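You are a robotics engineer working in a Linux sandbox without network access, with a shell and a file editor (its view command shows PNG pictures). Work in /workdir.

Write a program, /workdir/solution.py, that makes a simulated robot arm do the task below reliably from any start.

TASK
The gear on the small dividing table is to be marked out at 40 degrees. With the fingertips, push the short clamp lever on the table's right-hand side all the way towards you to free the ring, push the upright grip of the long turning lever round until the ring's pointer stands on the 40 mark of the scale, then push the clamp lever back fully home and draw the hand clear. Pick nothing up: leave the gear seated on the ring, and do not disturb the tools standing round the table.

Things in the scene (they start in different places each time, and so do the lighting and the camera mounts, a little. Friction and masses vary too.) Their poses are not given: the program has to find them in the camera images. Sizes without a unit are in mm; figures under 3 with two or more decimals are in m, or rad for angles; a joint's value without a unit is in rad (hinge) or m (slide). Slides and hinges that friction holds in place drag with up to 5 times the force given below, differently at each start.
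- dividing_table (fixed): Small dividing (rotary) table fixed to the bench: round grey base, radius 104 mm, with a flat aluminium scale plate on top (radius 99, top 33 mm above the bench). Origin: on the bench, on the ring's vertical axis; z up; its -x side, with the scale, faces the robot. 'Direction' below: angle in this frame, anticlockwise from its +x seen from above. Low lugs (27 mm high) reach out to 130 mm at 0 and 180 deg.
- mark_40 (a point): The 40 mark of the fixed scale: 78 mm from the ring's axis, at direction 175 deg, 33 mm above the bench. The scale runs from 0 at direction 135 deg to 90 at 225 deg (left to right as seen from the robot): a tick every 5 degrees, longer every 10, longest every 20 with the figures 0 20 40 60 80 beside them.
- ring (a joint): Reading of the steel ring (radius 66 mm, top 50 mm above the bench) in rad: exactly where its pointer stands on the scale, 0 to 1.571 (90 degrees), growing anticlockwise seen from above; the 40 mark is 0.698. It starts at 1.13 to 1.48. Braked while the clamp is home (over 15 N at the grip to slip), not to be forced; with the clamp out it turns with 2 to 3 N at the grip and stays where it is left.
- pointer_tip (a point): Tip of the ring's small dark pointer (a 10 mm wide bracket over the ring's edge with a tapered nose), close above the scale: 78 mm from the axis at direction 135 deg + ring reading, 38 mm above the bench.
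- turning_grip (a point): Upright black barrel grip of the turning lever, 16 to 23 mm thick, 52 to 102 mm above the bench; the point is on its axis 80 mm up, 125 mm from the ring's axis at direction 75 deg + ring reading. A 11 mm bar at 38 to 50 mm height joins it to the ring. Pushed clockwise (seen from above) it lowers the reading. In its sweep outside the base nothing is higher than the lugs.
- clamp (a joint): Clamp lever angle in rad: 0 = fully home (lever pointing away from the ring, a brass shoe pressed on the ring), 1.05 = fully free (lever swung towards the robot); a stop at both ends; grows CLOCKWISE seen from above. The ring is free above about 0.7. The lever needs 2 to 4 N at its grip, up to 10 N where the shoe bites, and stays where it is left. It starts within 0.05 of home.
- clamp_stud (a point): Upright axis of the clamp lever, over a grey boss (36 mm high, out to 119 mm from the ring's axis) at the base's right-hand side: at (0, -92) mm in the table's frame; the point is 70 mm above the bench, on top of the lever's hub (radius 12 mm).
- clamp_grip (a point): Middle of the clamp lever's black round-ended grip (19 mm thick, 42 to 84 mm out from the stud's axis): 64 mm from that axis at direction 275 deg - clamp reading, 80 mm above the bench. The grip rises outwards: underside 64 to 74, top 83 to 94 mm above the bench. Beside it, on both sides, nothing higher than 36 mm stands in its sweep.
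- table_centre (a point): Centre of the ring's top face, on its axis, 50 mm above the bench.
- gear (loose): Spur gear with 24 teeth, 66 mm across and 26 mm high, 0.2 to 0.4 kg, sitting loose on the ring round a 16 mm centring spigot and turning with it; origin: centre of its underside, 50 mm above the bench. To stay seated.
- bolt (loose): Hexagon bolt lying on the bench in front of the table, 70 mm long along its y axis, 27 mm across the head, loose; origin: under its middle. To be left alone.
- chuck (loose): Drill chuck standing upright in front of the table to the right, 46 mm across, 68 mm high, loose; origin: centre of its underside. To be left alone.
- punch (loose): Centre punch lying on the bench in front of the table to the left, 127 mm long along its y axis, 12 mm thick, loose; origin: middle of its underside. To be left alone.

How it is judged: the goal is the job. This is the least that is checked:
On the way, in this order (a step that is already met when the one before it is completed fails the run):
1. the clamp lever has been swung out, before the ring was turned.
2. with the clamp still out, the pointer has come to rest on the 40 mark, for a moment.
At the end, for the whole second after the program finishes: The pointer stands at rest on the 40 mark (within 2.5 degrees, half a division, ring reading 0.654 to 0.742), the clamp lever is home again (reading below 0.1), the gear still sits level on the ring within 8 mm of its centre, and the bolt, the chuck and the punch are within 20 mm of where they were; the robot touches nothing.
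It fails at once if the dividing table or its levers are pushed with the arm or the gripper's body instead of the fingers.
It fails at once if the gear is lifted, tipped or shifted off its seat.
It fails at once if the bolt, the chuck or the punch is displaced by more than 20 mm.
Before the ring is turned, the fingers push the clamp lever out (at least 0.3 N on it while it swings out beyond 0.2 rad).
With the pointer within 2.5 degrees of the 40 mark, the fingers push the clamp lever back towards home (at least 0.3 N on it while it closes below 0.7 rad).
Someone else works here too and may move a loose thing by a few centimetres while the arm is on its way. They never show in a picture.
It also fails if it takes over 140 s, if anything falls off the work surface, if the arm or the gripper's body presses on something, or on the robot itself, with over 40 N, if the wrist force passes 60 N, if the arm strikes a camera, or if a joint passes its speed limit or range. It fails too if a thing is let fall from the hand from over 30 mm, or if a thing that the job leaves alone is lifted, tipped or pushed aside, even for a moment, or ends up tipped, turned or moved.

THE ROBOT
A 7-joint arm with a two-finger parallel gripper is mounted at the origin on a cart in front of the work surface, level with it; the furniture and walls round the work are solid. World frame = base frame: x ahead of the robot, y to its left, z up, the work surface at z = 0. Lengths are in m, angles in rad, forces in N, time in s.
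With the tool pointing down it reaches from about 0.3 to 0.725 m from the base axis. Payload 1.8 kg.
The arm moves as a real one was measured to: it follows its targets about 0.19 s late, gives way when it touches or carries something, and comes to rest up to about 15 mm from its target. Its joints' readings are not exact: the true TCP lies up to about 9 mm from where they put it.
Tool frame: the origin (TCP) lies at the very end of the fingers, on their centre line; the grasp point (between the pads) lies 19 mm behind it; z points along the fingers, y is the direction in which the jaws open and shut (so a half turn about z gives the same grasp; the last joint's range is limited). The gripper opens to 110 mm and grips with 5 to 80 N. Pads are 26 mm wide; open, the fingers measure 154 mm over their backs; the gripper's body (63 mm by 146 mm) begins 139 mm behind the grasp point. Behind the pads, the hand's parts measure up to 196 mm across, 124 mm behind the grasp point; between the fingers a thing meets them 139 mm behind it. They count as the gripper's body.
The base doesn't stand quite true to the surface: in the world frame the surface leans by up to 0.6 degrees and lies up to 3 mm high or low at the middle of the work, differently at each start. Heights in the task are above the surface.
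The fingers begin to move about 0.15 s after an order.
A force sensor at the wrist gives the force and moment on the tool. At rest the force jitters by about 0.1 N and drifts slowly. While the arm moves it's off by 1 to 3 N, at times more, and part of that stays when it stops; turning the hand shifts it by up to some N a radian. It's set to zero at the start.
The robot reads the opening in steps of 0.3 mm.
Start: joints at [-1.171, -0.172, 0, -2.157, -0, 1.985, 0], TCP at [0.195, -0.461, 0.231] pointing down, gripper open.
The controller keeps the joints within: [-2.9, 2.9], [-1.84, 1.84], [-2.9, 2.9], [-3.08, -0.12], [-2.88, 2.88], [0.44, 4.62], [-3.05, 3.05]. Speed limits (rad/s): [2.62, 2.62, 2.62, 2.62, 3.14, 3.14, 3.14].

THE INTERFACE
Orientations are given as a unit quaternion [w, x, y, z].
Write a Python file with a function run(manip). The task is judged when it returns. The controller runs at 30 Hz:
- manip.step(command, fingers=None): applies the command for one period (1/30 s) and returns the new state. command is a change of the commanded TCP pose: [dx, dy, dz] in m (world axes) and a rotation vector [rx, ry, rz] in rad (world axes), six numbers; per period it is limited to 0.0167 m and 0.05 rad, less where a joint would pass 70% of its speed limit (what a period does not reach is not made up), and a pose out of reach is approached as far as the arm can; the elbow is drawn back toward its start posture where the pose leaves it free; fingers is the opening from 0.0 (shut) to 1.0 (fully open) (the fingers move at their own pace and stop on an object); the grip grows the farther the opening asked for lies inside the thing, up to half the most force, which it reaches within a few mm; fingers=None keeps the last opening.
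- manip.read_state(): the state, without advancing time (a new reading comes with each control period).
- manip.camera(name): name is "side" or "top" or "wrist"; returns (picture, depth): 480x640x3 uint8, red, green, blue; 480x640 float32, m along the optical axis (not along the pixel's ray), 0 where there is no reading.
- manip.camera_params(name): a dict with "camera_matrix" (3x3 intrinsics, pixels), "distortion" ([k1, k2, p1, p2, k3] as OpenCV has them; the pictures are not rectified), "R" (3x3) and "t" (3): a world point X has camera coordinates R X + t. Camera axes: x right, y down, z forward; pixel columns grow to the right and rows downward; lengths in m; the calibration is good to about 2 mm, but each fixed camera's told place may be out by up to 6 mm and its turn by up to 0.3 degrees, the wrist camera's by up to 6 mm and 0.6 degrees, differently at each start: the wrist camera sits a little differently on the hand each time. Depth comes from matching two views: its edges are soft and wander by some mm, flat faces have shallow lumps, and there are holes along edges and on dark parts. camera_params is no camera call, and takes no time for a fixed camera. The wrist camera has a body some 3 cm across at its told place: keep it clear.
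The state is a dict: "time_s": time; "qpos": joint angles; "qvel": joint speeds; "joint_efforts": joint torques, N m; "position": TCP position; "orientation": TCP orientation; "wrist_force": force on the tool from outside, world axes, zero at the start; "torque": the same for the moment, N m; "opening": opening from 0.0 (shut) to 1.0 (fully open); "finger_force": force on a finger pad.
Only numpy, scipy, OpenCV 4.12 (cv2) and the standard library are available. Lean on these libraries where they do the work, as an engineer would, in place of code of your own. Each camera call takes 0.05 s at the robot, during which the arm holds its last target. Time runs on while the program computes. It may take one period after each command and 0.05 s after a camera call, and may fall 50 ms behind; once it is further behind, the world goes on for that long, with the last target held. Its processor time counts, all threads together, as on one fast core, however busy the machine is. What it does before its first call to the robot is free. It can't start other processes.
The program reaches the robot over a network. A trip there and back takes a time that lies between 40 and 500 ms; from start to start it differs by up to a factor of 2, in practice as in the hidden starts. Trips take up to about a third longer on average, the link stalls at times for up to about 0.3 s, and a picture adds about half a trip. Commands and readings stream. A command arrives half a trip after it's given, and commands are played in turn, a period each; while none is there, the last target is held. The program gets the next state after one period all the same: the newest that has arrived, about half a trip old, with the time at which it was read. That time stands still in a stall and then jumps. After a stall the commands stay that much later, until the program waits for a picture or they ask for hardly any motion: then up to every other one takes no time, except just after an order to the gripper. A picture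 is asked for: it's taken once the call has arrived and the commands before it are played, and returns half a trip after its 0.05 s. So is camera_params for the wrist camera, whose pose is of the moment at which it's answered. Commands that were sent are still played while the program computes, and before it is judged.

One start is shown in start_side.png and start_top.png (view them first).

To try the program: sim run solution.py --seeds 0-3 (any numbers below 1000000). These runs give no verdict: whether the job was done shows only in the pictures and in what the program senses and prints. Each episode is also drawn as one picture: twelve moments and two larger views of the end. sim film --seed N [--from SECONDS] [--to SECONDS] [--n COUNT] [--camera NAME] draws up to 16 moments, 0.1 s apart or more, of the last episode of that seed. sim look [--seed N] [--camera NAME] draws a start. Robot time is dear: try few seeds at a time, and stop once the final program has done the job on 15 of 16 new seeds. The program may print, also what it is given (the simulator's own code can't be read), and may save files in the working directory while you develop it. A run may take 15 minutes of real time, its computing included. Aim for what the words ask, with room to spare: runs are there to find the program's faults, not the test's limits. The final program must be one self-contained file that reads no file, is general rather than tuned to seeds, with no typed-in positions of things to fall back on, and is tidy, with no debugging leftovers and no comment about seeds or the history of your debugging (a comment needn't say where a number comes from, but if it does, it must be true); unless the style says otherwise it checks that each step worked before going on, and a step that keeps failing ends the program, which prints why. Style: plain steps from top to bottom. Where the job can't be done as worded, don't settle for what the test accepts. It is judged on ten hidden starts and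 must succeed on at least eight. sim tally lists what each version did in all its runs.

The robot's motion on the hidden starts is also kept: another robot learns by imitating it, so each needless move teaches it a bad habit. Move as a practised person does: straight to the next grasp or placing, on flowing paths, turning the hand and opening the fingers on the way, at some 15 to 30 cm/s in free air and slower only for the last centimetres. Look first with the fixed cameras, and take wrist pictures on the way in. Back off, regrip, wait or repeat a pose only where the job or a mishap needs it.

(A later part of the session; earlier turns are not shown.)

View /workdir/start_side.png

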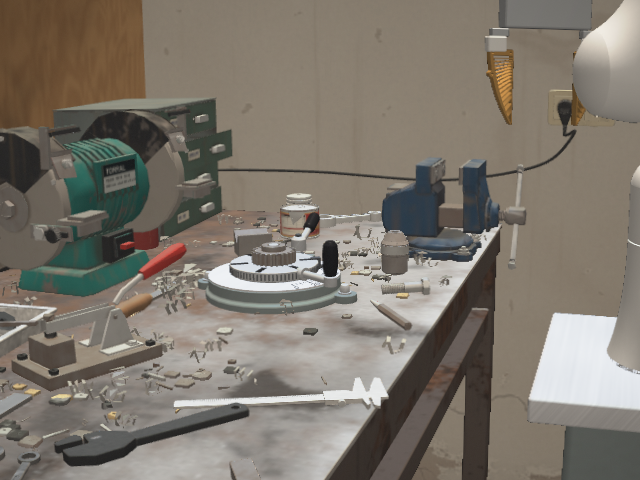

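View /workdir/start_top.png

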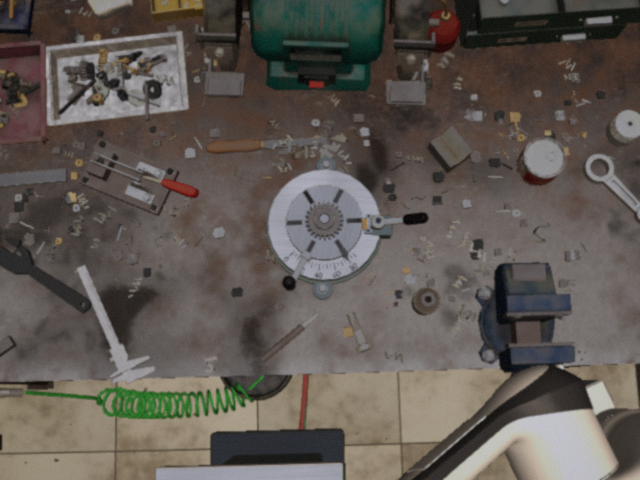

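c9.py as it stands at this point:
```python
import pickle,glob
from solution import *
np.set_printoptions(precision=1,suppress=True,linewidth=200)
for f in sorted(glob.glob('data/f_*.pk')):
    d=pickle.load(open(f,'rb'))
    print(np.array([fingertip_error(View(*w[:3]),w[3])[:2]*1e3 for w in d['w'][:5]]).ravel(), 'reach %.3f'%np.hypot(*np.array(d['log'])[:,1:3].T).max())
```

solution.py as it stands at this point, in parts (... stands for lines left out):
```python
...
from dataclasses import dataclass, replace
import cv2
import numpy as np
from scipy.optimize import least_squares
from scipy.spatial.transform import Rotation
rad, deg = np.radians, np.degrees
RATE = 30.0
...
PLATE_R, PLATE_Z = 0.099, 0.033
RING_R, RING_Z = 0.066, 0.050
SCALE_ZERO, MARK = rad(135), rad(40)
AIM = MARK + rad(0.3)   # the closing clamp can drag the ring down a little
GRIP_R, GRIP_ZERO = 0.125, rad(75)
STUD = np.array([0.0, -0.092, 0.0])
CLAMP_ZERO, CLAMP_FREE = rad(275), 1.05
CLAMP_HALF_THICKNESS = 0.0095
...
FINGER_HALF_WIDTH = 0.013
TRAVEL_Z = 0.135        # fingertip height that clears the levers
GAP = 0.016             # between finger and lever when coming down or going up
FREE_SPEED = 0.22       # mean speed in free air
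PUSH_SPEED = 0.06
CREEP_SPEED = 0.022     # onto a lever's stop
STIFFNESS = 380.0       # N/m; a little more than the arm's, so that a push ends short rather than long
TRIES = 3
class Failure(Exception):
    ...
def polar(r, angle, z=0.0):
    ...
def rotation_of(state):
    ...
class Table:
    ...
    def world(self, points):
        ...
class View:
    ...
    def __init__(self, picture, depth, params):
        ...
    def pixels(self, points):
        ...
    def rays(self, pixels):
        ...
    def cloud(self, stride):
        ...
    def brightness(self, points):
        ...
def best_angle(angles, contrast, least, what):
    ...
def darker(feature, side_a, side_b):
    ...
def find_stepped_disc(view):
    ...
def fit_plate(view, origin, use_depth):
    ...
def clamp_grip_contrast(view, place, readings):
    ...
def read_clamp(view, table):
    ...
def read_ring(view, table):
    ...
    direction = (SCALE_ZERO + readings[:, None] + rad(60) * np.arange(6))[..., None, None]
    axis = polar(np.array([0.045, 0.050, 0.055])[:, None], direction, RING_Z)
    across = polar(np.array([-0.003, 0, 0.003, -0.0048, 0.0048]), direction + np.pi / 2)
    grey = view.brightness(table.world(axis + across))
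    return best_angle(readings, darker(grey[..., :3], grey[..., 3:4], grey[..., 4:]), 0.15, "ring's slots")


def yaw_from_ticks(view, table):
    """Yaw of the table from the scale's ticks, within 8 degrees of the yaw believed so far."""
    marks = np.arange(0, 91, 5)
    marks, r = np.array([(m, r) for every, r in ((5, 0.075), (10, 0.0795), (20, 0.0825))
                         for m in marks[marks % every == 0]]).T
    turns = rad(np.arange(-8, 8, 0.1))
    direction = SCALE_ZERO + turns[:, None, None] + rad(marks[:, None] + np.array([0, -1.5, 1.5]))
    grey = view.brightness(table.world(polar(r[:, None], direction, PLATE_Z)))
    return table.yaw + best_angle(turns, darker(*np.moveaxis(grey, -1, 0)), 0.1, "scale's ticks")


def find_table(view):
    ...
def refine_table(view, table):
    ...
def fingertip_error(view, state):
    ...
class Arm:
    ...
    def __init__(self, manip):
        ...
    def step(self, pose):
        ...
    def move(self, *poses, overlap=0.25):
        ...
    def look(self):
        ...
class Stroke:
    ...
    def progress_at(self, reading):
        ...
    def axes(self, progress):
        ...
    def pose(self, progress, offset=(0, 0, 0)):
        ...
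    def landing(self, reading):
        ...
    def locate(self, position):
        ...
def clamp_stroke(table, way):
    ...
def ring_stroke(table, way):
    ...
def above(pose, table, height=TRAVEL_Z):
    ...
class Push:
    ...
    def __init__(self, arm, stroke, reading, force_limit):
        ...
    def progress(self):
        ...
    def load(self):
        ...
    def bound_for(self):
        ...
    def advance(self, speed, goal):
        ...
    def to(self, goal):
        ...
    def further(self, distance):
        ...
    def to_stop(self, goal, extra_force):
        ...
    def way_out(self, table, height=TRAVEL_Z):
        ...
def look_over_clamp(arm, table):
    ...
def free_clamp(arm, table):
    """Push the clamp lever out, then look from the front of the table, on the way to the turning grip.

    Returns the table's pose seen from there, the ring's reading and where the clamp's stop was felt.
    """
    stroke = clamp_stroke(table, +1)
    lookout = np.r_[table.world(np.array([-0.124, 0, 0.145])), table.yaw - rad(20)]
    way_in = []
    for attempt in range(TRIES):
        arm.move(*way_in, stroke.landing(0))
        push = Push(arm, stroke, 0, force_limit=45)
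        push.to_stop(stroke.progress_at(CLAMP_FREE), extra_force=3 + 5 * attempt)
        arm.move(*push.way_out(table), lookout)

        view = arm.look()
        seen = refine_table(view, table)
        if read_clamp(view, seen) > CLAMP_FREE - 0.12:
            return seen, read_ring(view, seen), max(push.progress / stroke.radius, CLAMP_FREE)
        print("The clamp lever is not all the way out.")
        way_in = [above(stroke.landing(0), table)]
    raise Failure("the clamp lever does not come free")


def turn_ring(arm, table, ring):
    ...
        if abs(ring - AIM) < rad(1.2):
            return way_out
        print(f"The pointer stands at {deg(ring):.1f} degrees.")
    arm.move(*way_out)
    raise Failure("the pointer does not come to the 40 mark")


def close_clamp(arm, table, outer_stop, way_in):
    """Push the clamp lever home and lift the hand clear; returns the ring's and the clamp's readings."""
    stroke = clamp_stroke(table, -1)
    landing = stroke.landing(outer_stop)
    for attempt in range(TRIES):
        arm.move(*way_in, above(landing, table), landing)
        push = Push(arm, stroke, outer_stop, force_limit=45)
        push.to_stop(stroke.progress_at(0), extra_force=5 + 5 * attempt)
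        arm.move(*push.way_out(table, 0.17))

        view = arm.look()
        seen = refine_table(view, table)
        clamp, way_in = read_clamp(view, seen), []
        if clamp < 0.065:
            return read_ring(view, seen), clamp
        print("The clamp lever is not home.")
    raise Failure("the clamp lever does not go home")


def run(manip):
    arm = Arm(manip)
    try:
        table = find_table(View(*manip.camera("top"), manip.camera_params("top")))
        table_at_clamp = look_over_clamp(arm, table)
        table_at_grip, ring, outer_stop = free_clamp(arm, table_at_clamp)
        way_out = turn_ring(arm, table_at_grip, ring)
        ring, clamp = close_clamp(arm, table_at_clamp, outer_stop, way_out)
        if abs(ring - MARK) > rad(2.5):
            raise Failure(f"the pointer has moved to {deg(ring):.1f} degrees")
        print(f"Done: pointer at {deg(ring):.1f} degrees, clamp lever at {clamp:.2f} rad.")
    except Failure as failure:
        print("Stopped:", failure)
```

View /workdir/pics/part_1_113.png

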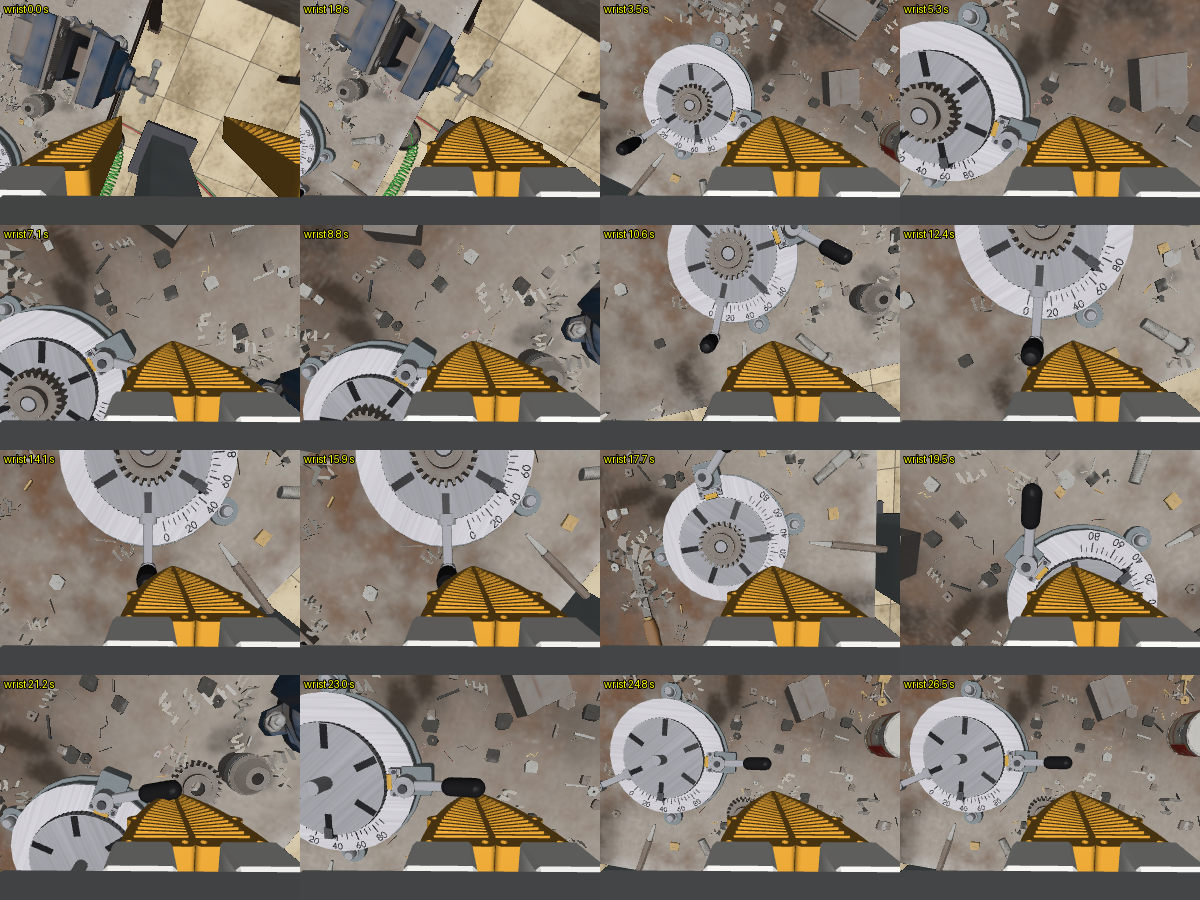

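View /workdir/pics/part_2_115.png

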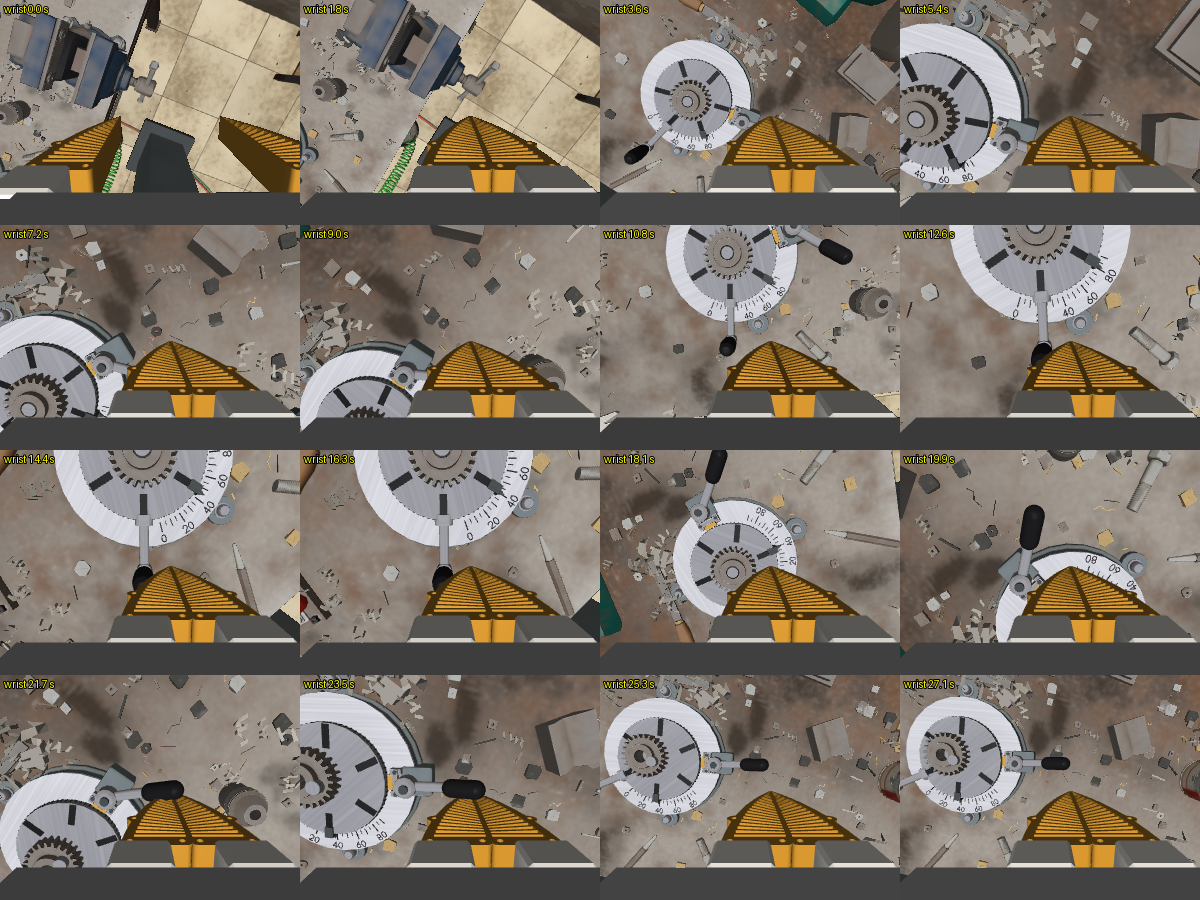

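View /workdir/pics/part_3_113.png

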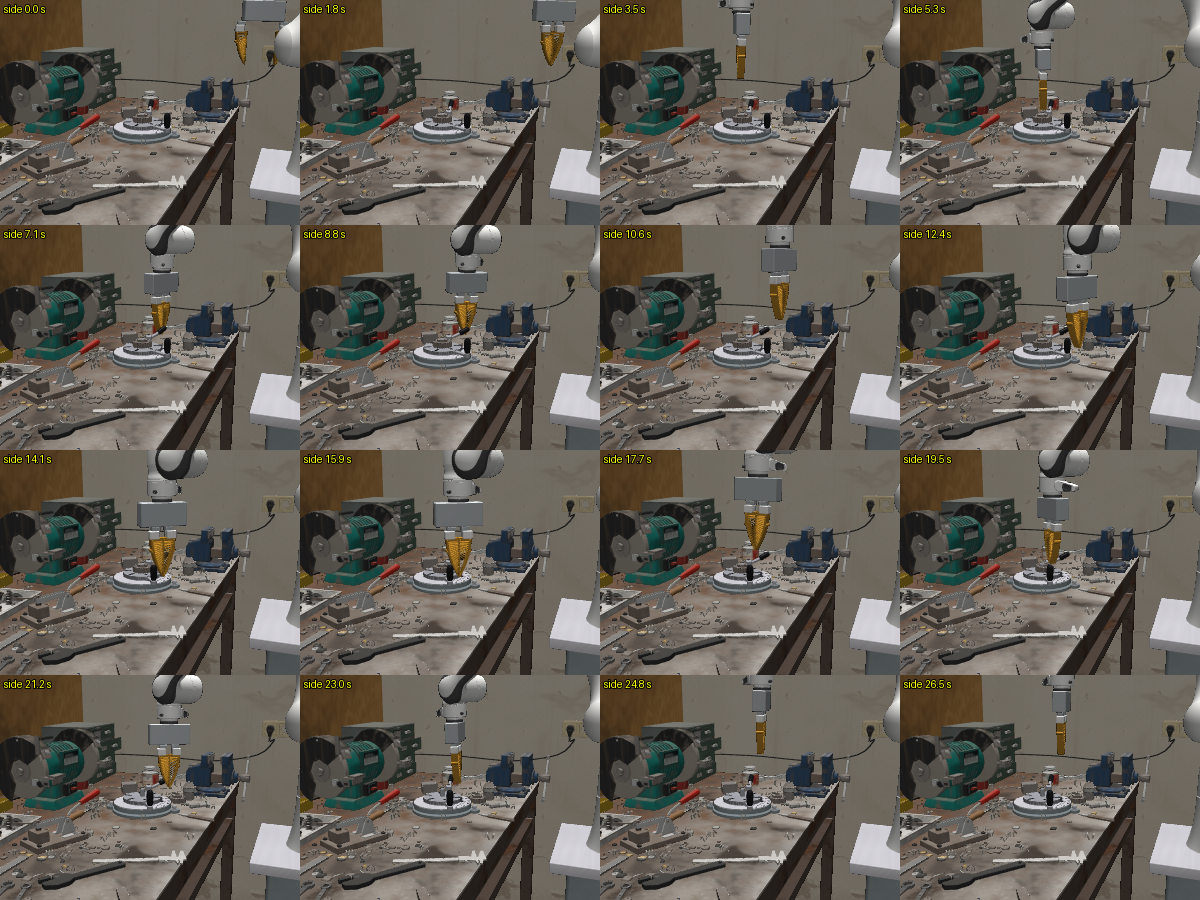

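```bash
cd /workdir; python3 - <<'E'
s=open('solution.py').read()
def rep(a,b):
    global s
    assert s.count(a)==1,a
    s=s.replace(a,b)
rep('''        arm.move(*push.way_out(table), lookout)
''','''        outer_stop = np.clip(push.progress / stroke.radius, CLAMP_FREE, CLAMP_FREE + 0.2)
        arm.move(*push.way_out(table), lookout)
''')
rep("max(push.progress / stroke.radius, CLAMP_FREE)","outer_stop")
rep('''def yaw_from_ticks''','''def gear_offset(view, table):
    """How far the middle of the gear's top lies from the ring's axis; infinite if the gear is gone."""
    points = view.cloud(2) - table.origin
    top = points[(np.hypot(*points[:, :2].T) < 0.06) & (points[:, 2] > RING_Z + 0.012), :2]
    if len(top) < 400:
        return np.inf
    return np.linalg.norm(np.percentile(top, [3, 97], axis=0).mean(0))


def yaw_from_ticks''')
rep('''returns the ring's and the clamp's readings."""''','''returns the last picture and the table in it."""''')
rep('''        clamp, way_in = read_clamp(view, seen), []
        if clamp < 0.065:
            return read_ring(view, seen), clamp
        print("The clamp lever is not home.")
''','''        if read_clamp(view, seen) < 0.065:
            return view, seen
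        print("The clamp lever is not home.")
        way_in = []
''')
rep('''        ring, clamp = close_clamp(arm, table_at_clamp, outer_stop, way_out)
''','''        view, table = close_clamp(arm, table_at_clamp, outer_stop, way_out)

        ring, gear = read_ring(view, table), gear_offset(view, table)
''')
rep('''        print(f"Done: pointer at {deg(ring):.1f} degrees, clamp lever at {clamp:.2f} rad.")
''','''        if gear > 0.008:
            raise Failure("the gear is off its seat")
        print(f"Done: pointer at {deg(ring):.1f} degrees, clamp home, gear {1000 * gear:.1f} mm off centre.")
''')
open('solution.py','w').write(s)
E
cat > c10.py <<'E'
import pickle,glob
from solution import *
for f in sorted(glob.glob('data/f_*.pk')):
    d=pickle.load(open(f,'rb'))
    V=View(*d['w'][0][:3]);st=d['w'][0][3];R=rotation_of(st).as_euler('xyz')[2]
    yaw=R-rad(5)-.346; o=st['position']-polar(.155,yaw-rad(71));o[2]=0
    X=V.cloud(3);X=X[(np.hypot(*(X-o)[:,:2].T)<.07)&(X[:,2]>.068)&(X[:,2]<.1)];o[:2]=np.median(X[:,:2],0)
    try:
        T=refine_table(V,Table(o,yaw));V2=View(*d['w'][-1][:3]);W=refine_table(V2,T)
        L=np.array(d['log']);low=L[L[:,7]-o[2]<.11]
        print('%.1f %.1f'%(gear_offset(V,T)*1e3,gear_offset(V2,W)*1e3),'closest low approach %.0f'%(1e3*np.hypot(*(low[:,5:7]-T.origin[:2]).T).min()))
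    except Failure as e:print(e)
E
python3 c10.py
cat solution.py harness.txt > dbg.py; sim run dbg.py --seeds 113,115 | grep -v drawn
cat > path.py <<'E'
import pickle,glob,sys
from solution import *
ims=[]
for f in sorted(glob.glob('data/f_*.pk'))[-2:]:
    d=pickle.load(open(f,'rb'));L=np.array(d['log']);V=View(*d['w'][0][:3]);st=d['w'][0][3];R=rotation_of(st).as_euler('xyz')[2]
    yaw=R-rad(5)-.346; o=st['position']-polar(.155,yaw-rad(71));o[2]=0
    X=V.cloud(3);X=X[(np.hypot(*(X-o)[:,:2].T)<.07)&(X[:,2]>.068)&(X[:,2]<.1)];o[:2]=np.median(X[:,:2],0)
    T=refine_table(V,Table(o,yaw));P=(L[:,5:8]-T.origin)@Rotation.from_euler('z',T.yaw).as_matrix()
    I=np.full((900,800,3),255,'u1');px=lambda p:(int(300-p[1]*2000),int(200-p[0]*2000))
    for r in (.033,.066,.104):cv2.circle(I,px((0,0)),int(r*2000),(150,150,150))
    for c in (0,1.05):cv2.line(I,px(STUD),px(STUD+polar(.084,CLAMP_ZERO-c)),(0,0,0),3)
    cv2.circle(I,px(polar(.125,GRIP_ZERO+MARK)),23,(0,0,0),2)
    for p in P:cv2.circle(I,px(p),2,(0,0,255) if p[2]<.105 else (255,120,0),-1)
    for k,(y,c) in enumerate(((P[:,2]*1000,(255,0,0)),(np.linalg.norm(L[:,8:11],axis=1)*8,(0,0,255)),(deg(L[:,4])+200,(0,160,0)))):
        cv2.polylines(I,[np.c_[L[:,0]*28,890-y].astype('i4')],False,c)
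    ims.append(I)
cv2.imwrite('a.png',np.hstack(ims))
E
python3 path.py
```

View /workdir/a.png

```text
1.1 1.8 closest low approach 120
0.5 0.7 closest low approach 121
13.1 0.7 closest low approach 113
1.0 0.5 closest low approach 111
1.0 0.2 closest low approach 113
0.5 0.6 closest low approach 111
0.6 inf closest low approach 30
10.6 8.4 closest low approach 33
1.4 4.5 closest low approach 34
0.6 2.6 closest low approach 35
1.6 4.5 closest low approach 31
1.5 5.5 closest low approach 29
0.6 6.6 closest low approach 33
3.6 1.3 closest low approach 139
13.5 1.2 closest low approach 135
3.6 4.4 closest low approach 33
13.5 12.7 closest low approach 29
3.6 2.6 closest low approach 34
seed 113: ran (24.82 s)
  peaks (forces smoothed over 0.04 s; joint_speed as a share of its limit): {'wrist_N': 21.25, 'joint_speed': 0.34}
  printed:
    Done: pointer at 39.7 degrees, clamp home, gear 1.3 mm off centre.
    /workdir/data/f_1799214832945.pk [felt 1.22 run 8 end 11] clamp 1.03 ring 69.1 ring 46.0 ring 40.4 [felt 0.67 run 5 end 5] [felt 0.01 run 12 end 17] clamp -0.03 ring 39.7
seed 115: ran (25.03 s)
  peaks (forces smoothed over 0.04 s; joint_speed as a share of its limit): {'wrist_N': 20.37, 'joint_speed': 0.34}
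  printed:
    Done: pointer at 40.5 degrees, clamp home, gear 0.9 mm off centre.
    /workdir/data/f_1799214833106.pk [felt 1.19 run 10 end 12] clamp 1.03 ring 82.5 ring 45.2 ring 40.3 [felt 0.69 run 6 end 6] [felt -0.01 run 11 end 14] clamp -0.02 ring 40.5
2 run
```

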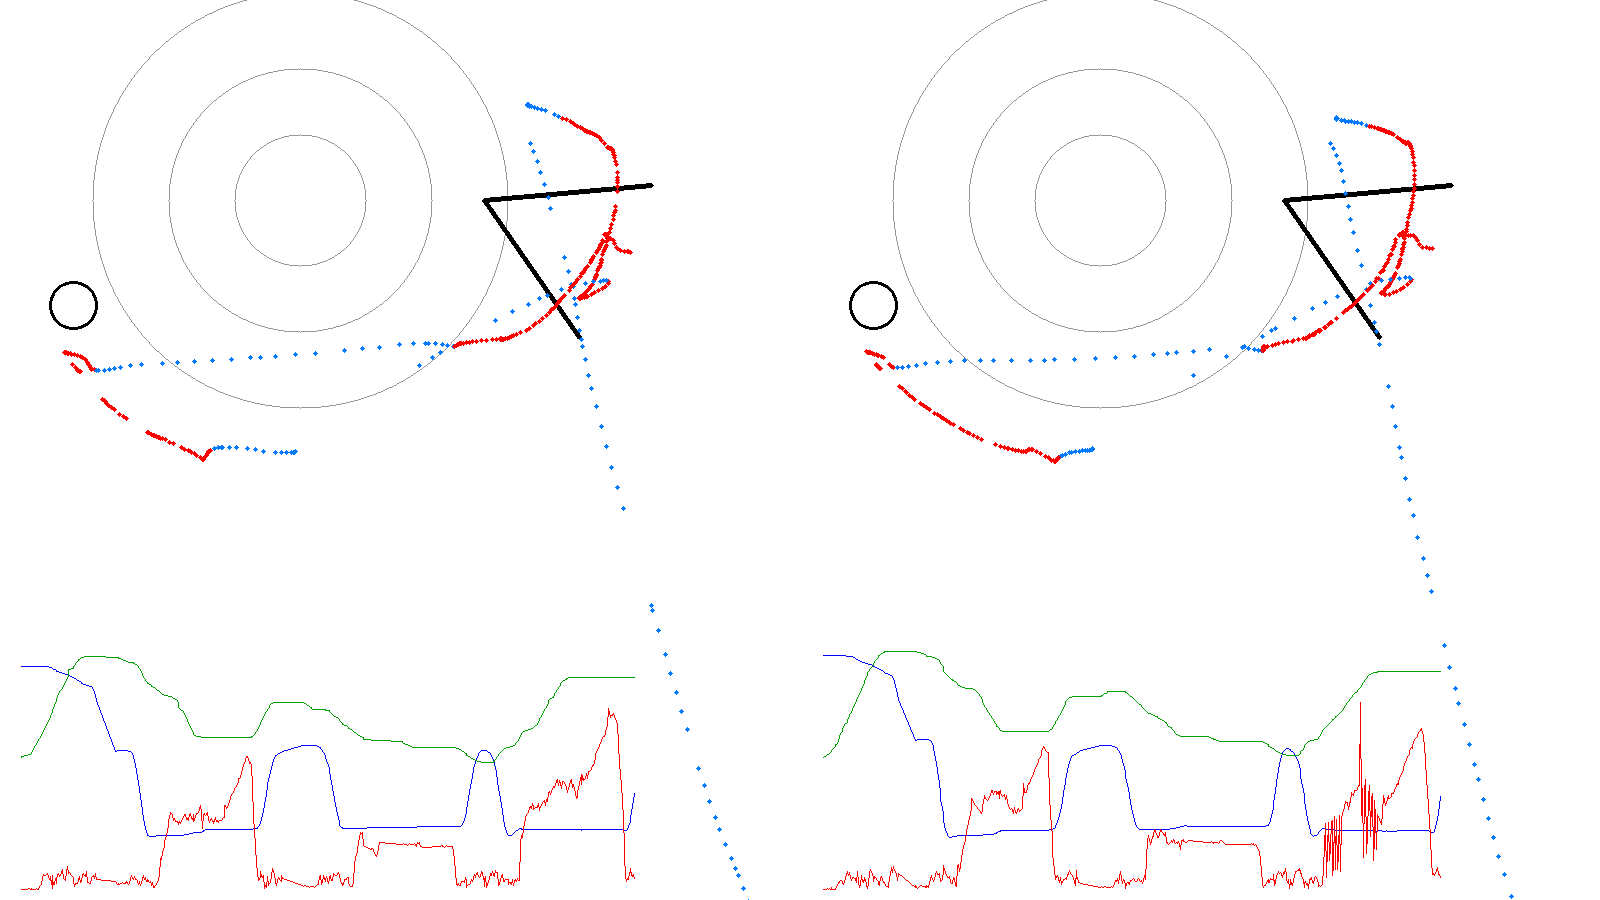

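```bash
cd /workdir; python3 - <<'E'
s=open('solution.py').read()
a='''    top = points[(np.hypot(*points[:, :2].T) < 0.06) & (points[:, 2] > RING_Z + 0.012), :2]
    if len(top) < 400:
        return np.inf
    return np.linalg.norm(np.percentile(top, [3, 97], axis=0).mean(0))
'''
b='''    height = points[:, 2] - RING_Z
    top = points[(np.hypot(*points[:, :2].T) < 0.06) & (height > 0.012) & (height < 0.035), :2]
    if len(top) < 400:
        return np.inf
    return np.linalg.norm(np.percentile(top, [10, 90], axis=0).mean(0))
'''
assert a in s;open('solution.py','w').write(s.replace(a,b))
E
python3 c10.py
```

```text
2.2 2.3 closest low approach 120
1.7 1.7 closest low approach 121
2.1 1.2 closest low approach 113
1.8 1.3 closest low approach 111
1.6 1.1 closest low approach 113
1.6 1.1 closest low approach 111
1.8 inf closest low approach 30
1.8 7.6 closest low approach 33
2.2 3.7 closest low approach 34
1.3 2.4 closest low approach 35
2.5 3.8 closest low approach 31
2.1 6.3 closest low approach 29
1.8 6.5 closest low approach 33
1.9 1.1 closest low approach 139
2.0 1.3 closest low approach 135
1.9 4.0 closest low approach 33
2.0 11.8 closest low approach 29
1.9 2.5 closest low approach 34
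1.8 1.5 closest low approach 107
1.4 1.4 closest low approach 110
```

```bash
cd /workdir; sim run solution.py --seeds 200-207 | grep -v -e drawn -e printed
```

```text
seed 200: ran (24.82 s)
  peaks (forces smoothed over 0.04 s; joint_speed as a share of its limit): {'wrist_N': 19.96, 'joint_speed': 0.31}
    Done: pointer at 40.5 degrees, clamp home, gear 1.1 mm off centre.
seed 201: ran (25.03 s)
  peaks (forces smoothed over 0.04 s; joint_speed as a share of its limit): {'wrist_N': 18.62, 'joint_speed': 0.32}
    Done: pointer at 41.0 degrees, clamp home, gear 1.0 mm off centre.
seed 202: ran (24.12 s)
  peaks (forces smoothed over 0.04 s; joint_speed as a share of its limit): {'wrist_N': 18.14, 'joint_speed': 0.32}
    Done: pointer at 40.8 degrees, clamp home, gear 1.3 mm off centre.
seed 203: ran (26.22 s)
  peaks (forces smoothed over 0.04 s; joint_speed as a share of its limit): {'wrist_N': 22.65, 'joint_speed': 0.34}
    Done: pointer at 40.7 degrees, clamp home, gear 0.9 mm off centre.
seed 204: ran (27.79 s)
  peaks (forces smoothed over 0.04 s; joint_speed as a share of its limit): {'wrist_N': 22.2, 'joint_speed': 0.32}
    Done: pointer at 40.8 degrees, clamp home, gear 0.9 mm off centre.
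seed 205: ran (25.39 s)
  peaks (forces smoothed over 0.04 s; joint_speed as a share of its limit): {'wrist_N': 18.93, 'joint_speed': 0.32}
    Done: pointer at 40.6 degrees, clamp home, gear 1.5 mm off centre.
seed 206: ran (28.29 s)
  peaks (forces smoothed over 0.04 s; joint_speed as a share of its limit): {'wrist_N': 21.11, 'joint_speed': 0.3}
    Done: pointer at 40.7 degrees, clamp home, gear 1.5 mm off centre.
seed 207: ran (26.13 s)
  peaks (forces smoothed over 0.04 s; joint_speed as a share of its limit): {'wrist_N': 15.71, 'joint_speed': 0.32}
    Done: pointer at 41.4 degrees, clamp home, gear 0.7 mm off centre.
8 run
```

```bash
cd /workdir; sim run solution.py --seeds 208-215 | grep -v -e drawn -e printed; sim tally | tail -3
python3 - <<'E'
import cv2,glob,numpy as np
W=[]
for s in range(200,216):
    f=cv2.imread(sorted(glob.glob('/workdir/pics/film_*_%d.png'%s))[-1])
    w=f[-450:,:600][40:400,:440].copy();cv2.putText(w,str(s),(370,25),0,.8,(0,0,255),2);W.append(w)
cv2.imwrite('/workdir/b.png',np.vstack([np.hstack(W[i:i+4]) for i in range(0,16,4)]))
E
cp $(sim film --seed 204 --n 16 --from 3 --camera wrist | awk '{print $2}') a.png
```

View /workdir/b.png

View /workdir/a.png

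```text
seed 208: ran (24.92 s)
  peaks (forces smoothed over 0.04 s; joint_speed as a share of its limit): {'wrist_N': 20.21, 'joint_speed': 0.31}
    Done: pointer at 40.3 degrees, clamp home, gear 0.9 mm off centre.
seed 209: ran (26.02 s)
  peaks (forces smoothed over 0.04 s; joint_speed as a share of its limit): {'wrist_N': 20.23, 'joint_speed': 0.3}
    Done: pointer at 40.8 degrees, clamp home, gear 1.3 mm off centre.
seed 210: ran (23.4 s)
  peaks (forces smoothed over 0.04 s; joint_speed as a share of its limit): {'wrist_N': 14.56, 'joint_speed': 0.32}
    Done: pointer at 40.4 degrees, clamp home, gear 1.0 mm off centre.
seed 211: ran (28.12 s)
  peaks (forces smoothed over 0.04 s; joint_speed as a share of its limit): {'wrist_N': 22.53, 'joint_speed': 0.32}
    Done: pointer at 41.2 degrees, clamp home, gear 1.8 mm off centre.
seed 212: ran (24.37 s)
  peaks (forces smoothed over 0.04 s; joint_speed as a share of its limit): {'wrist_N': 17.37, 'joint_speed': 0.34}
    Done: pointer at 40.6 degrees, clamp home, gear 1.9 mm off centre.
seed 213: ran (25.08 s)
  peaks (forces smoothed over 0.04 s; joint_speed as a share of its limit): {'wrist_N': 19.8, 'joint_speed': 0.31}
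    Done: pointer at 40.5 degrees, clamp home, gear 0.7 mm off centre.
seed 214: ran (26.38 s)
  peaks (forces smoothed over 0.04 s; joint_speed as a share of its limit): {'wrist_N': 19.42, 'joint_speed': 0.34}
    Done: pointer at 39.4 degrees, clamp home, gear 0.9 mm off centre.
seed 215: ran (25.99 s)
  peaks (forces smoothed over 0.04 s; joint_speed as a share of its limit): {'wrist_N': 18.8, 'joint_speed': 0.38}
    Done: pointer at 40.9 degrees, clamp home, gear 2.0 mm off centre.
8 run
version 11, solution.py: 16 runs, on seeds 100-115; peak wrist force 24 N, highest fall 4 mm, largest shift of a thing to be left alone 2 mm
version 12, dbg.py: 2 runs, on seeds 113,115; peak wrist force 21 N, highest fall 0 mm, largest shift of a thing to be left alone 0 mm
version 13, solution.py as it stands: 16 runs, on seeds 200-215; peak wrist force 23 N, highest fall 0 mm, largest shift of a thing to be left alone 0 mm
```

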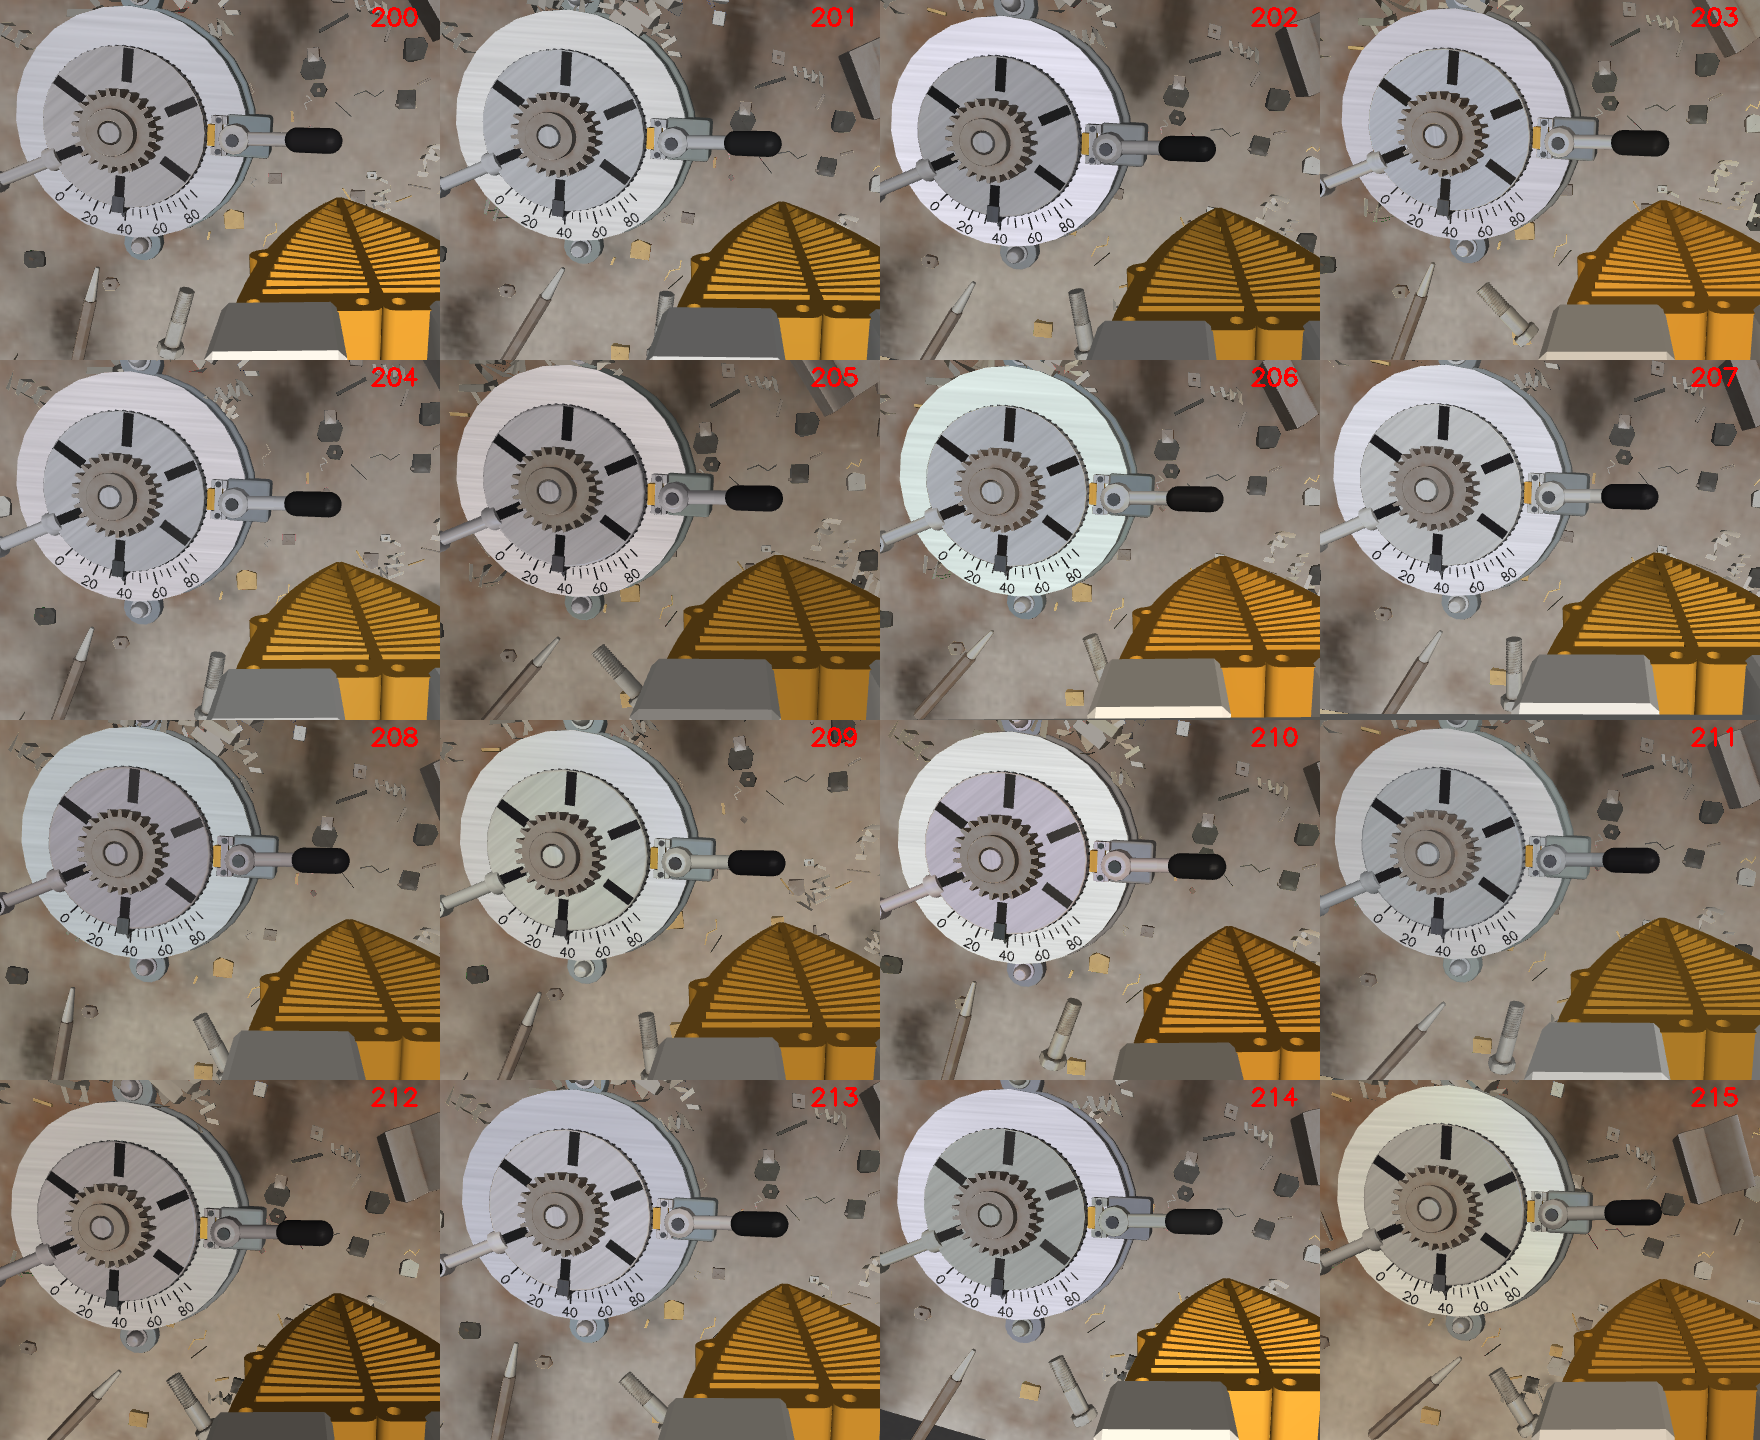

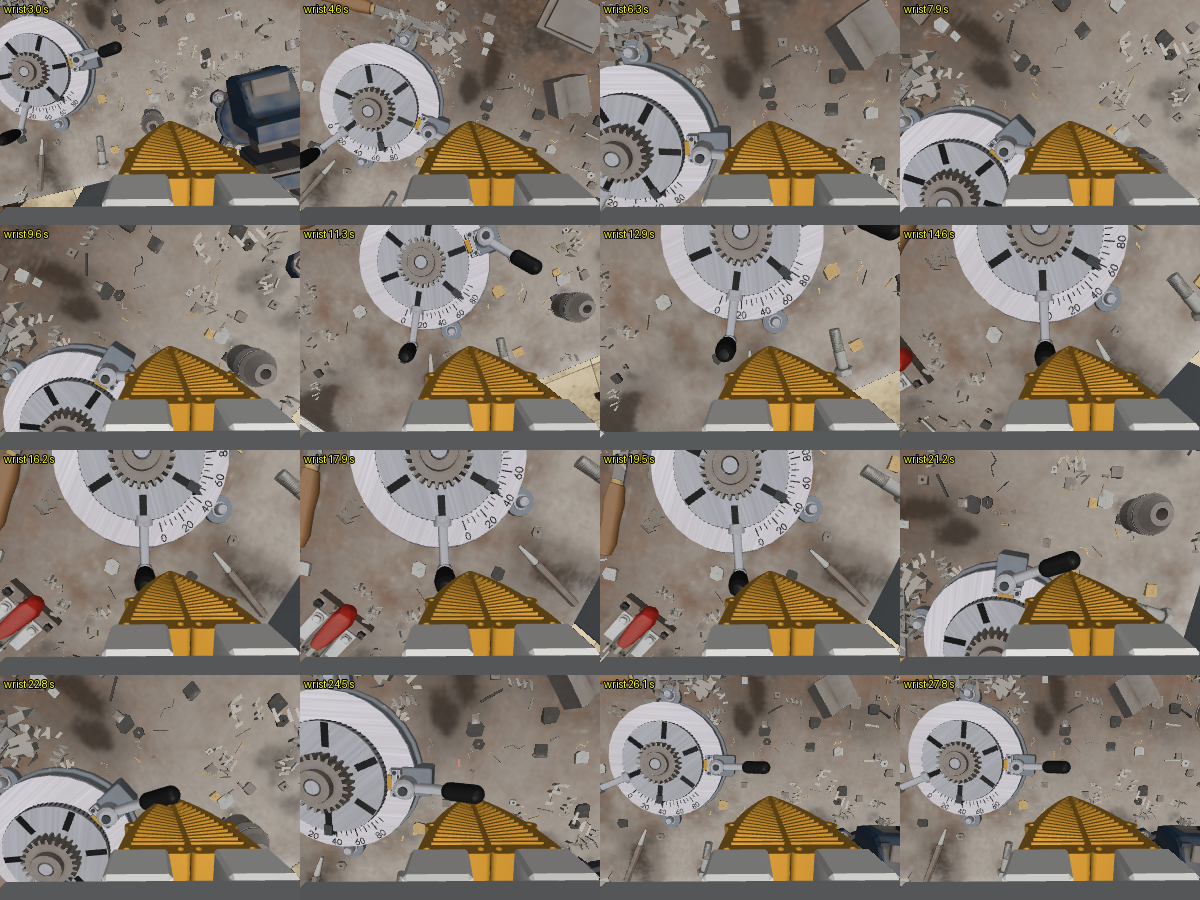

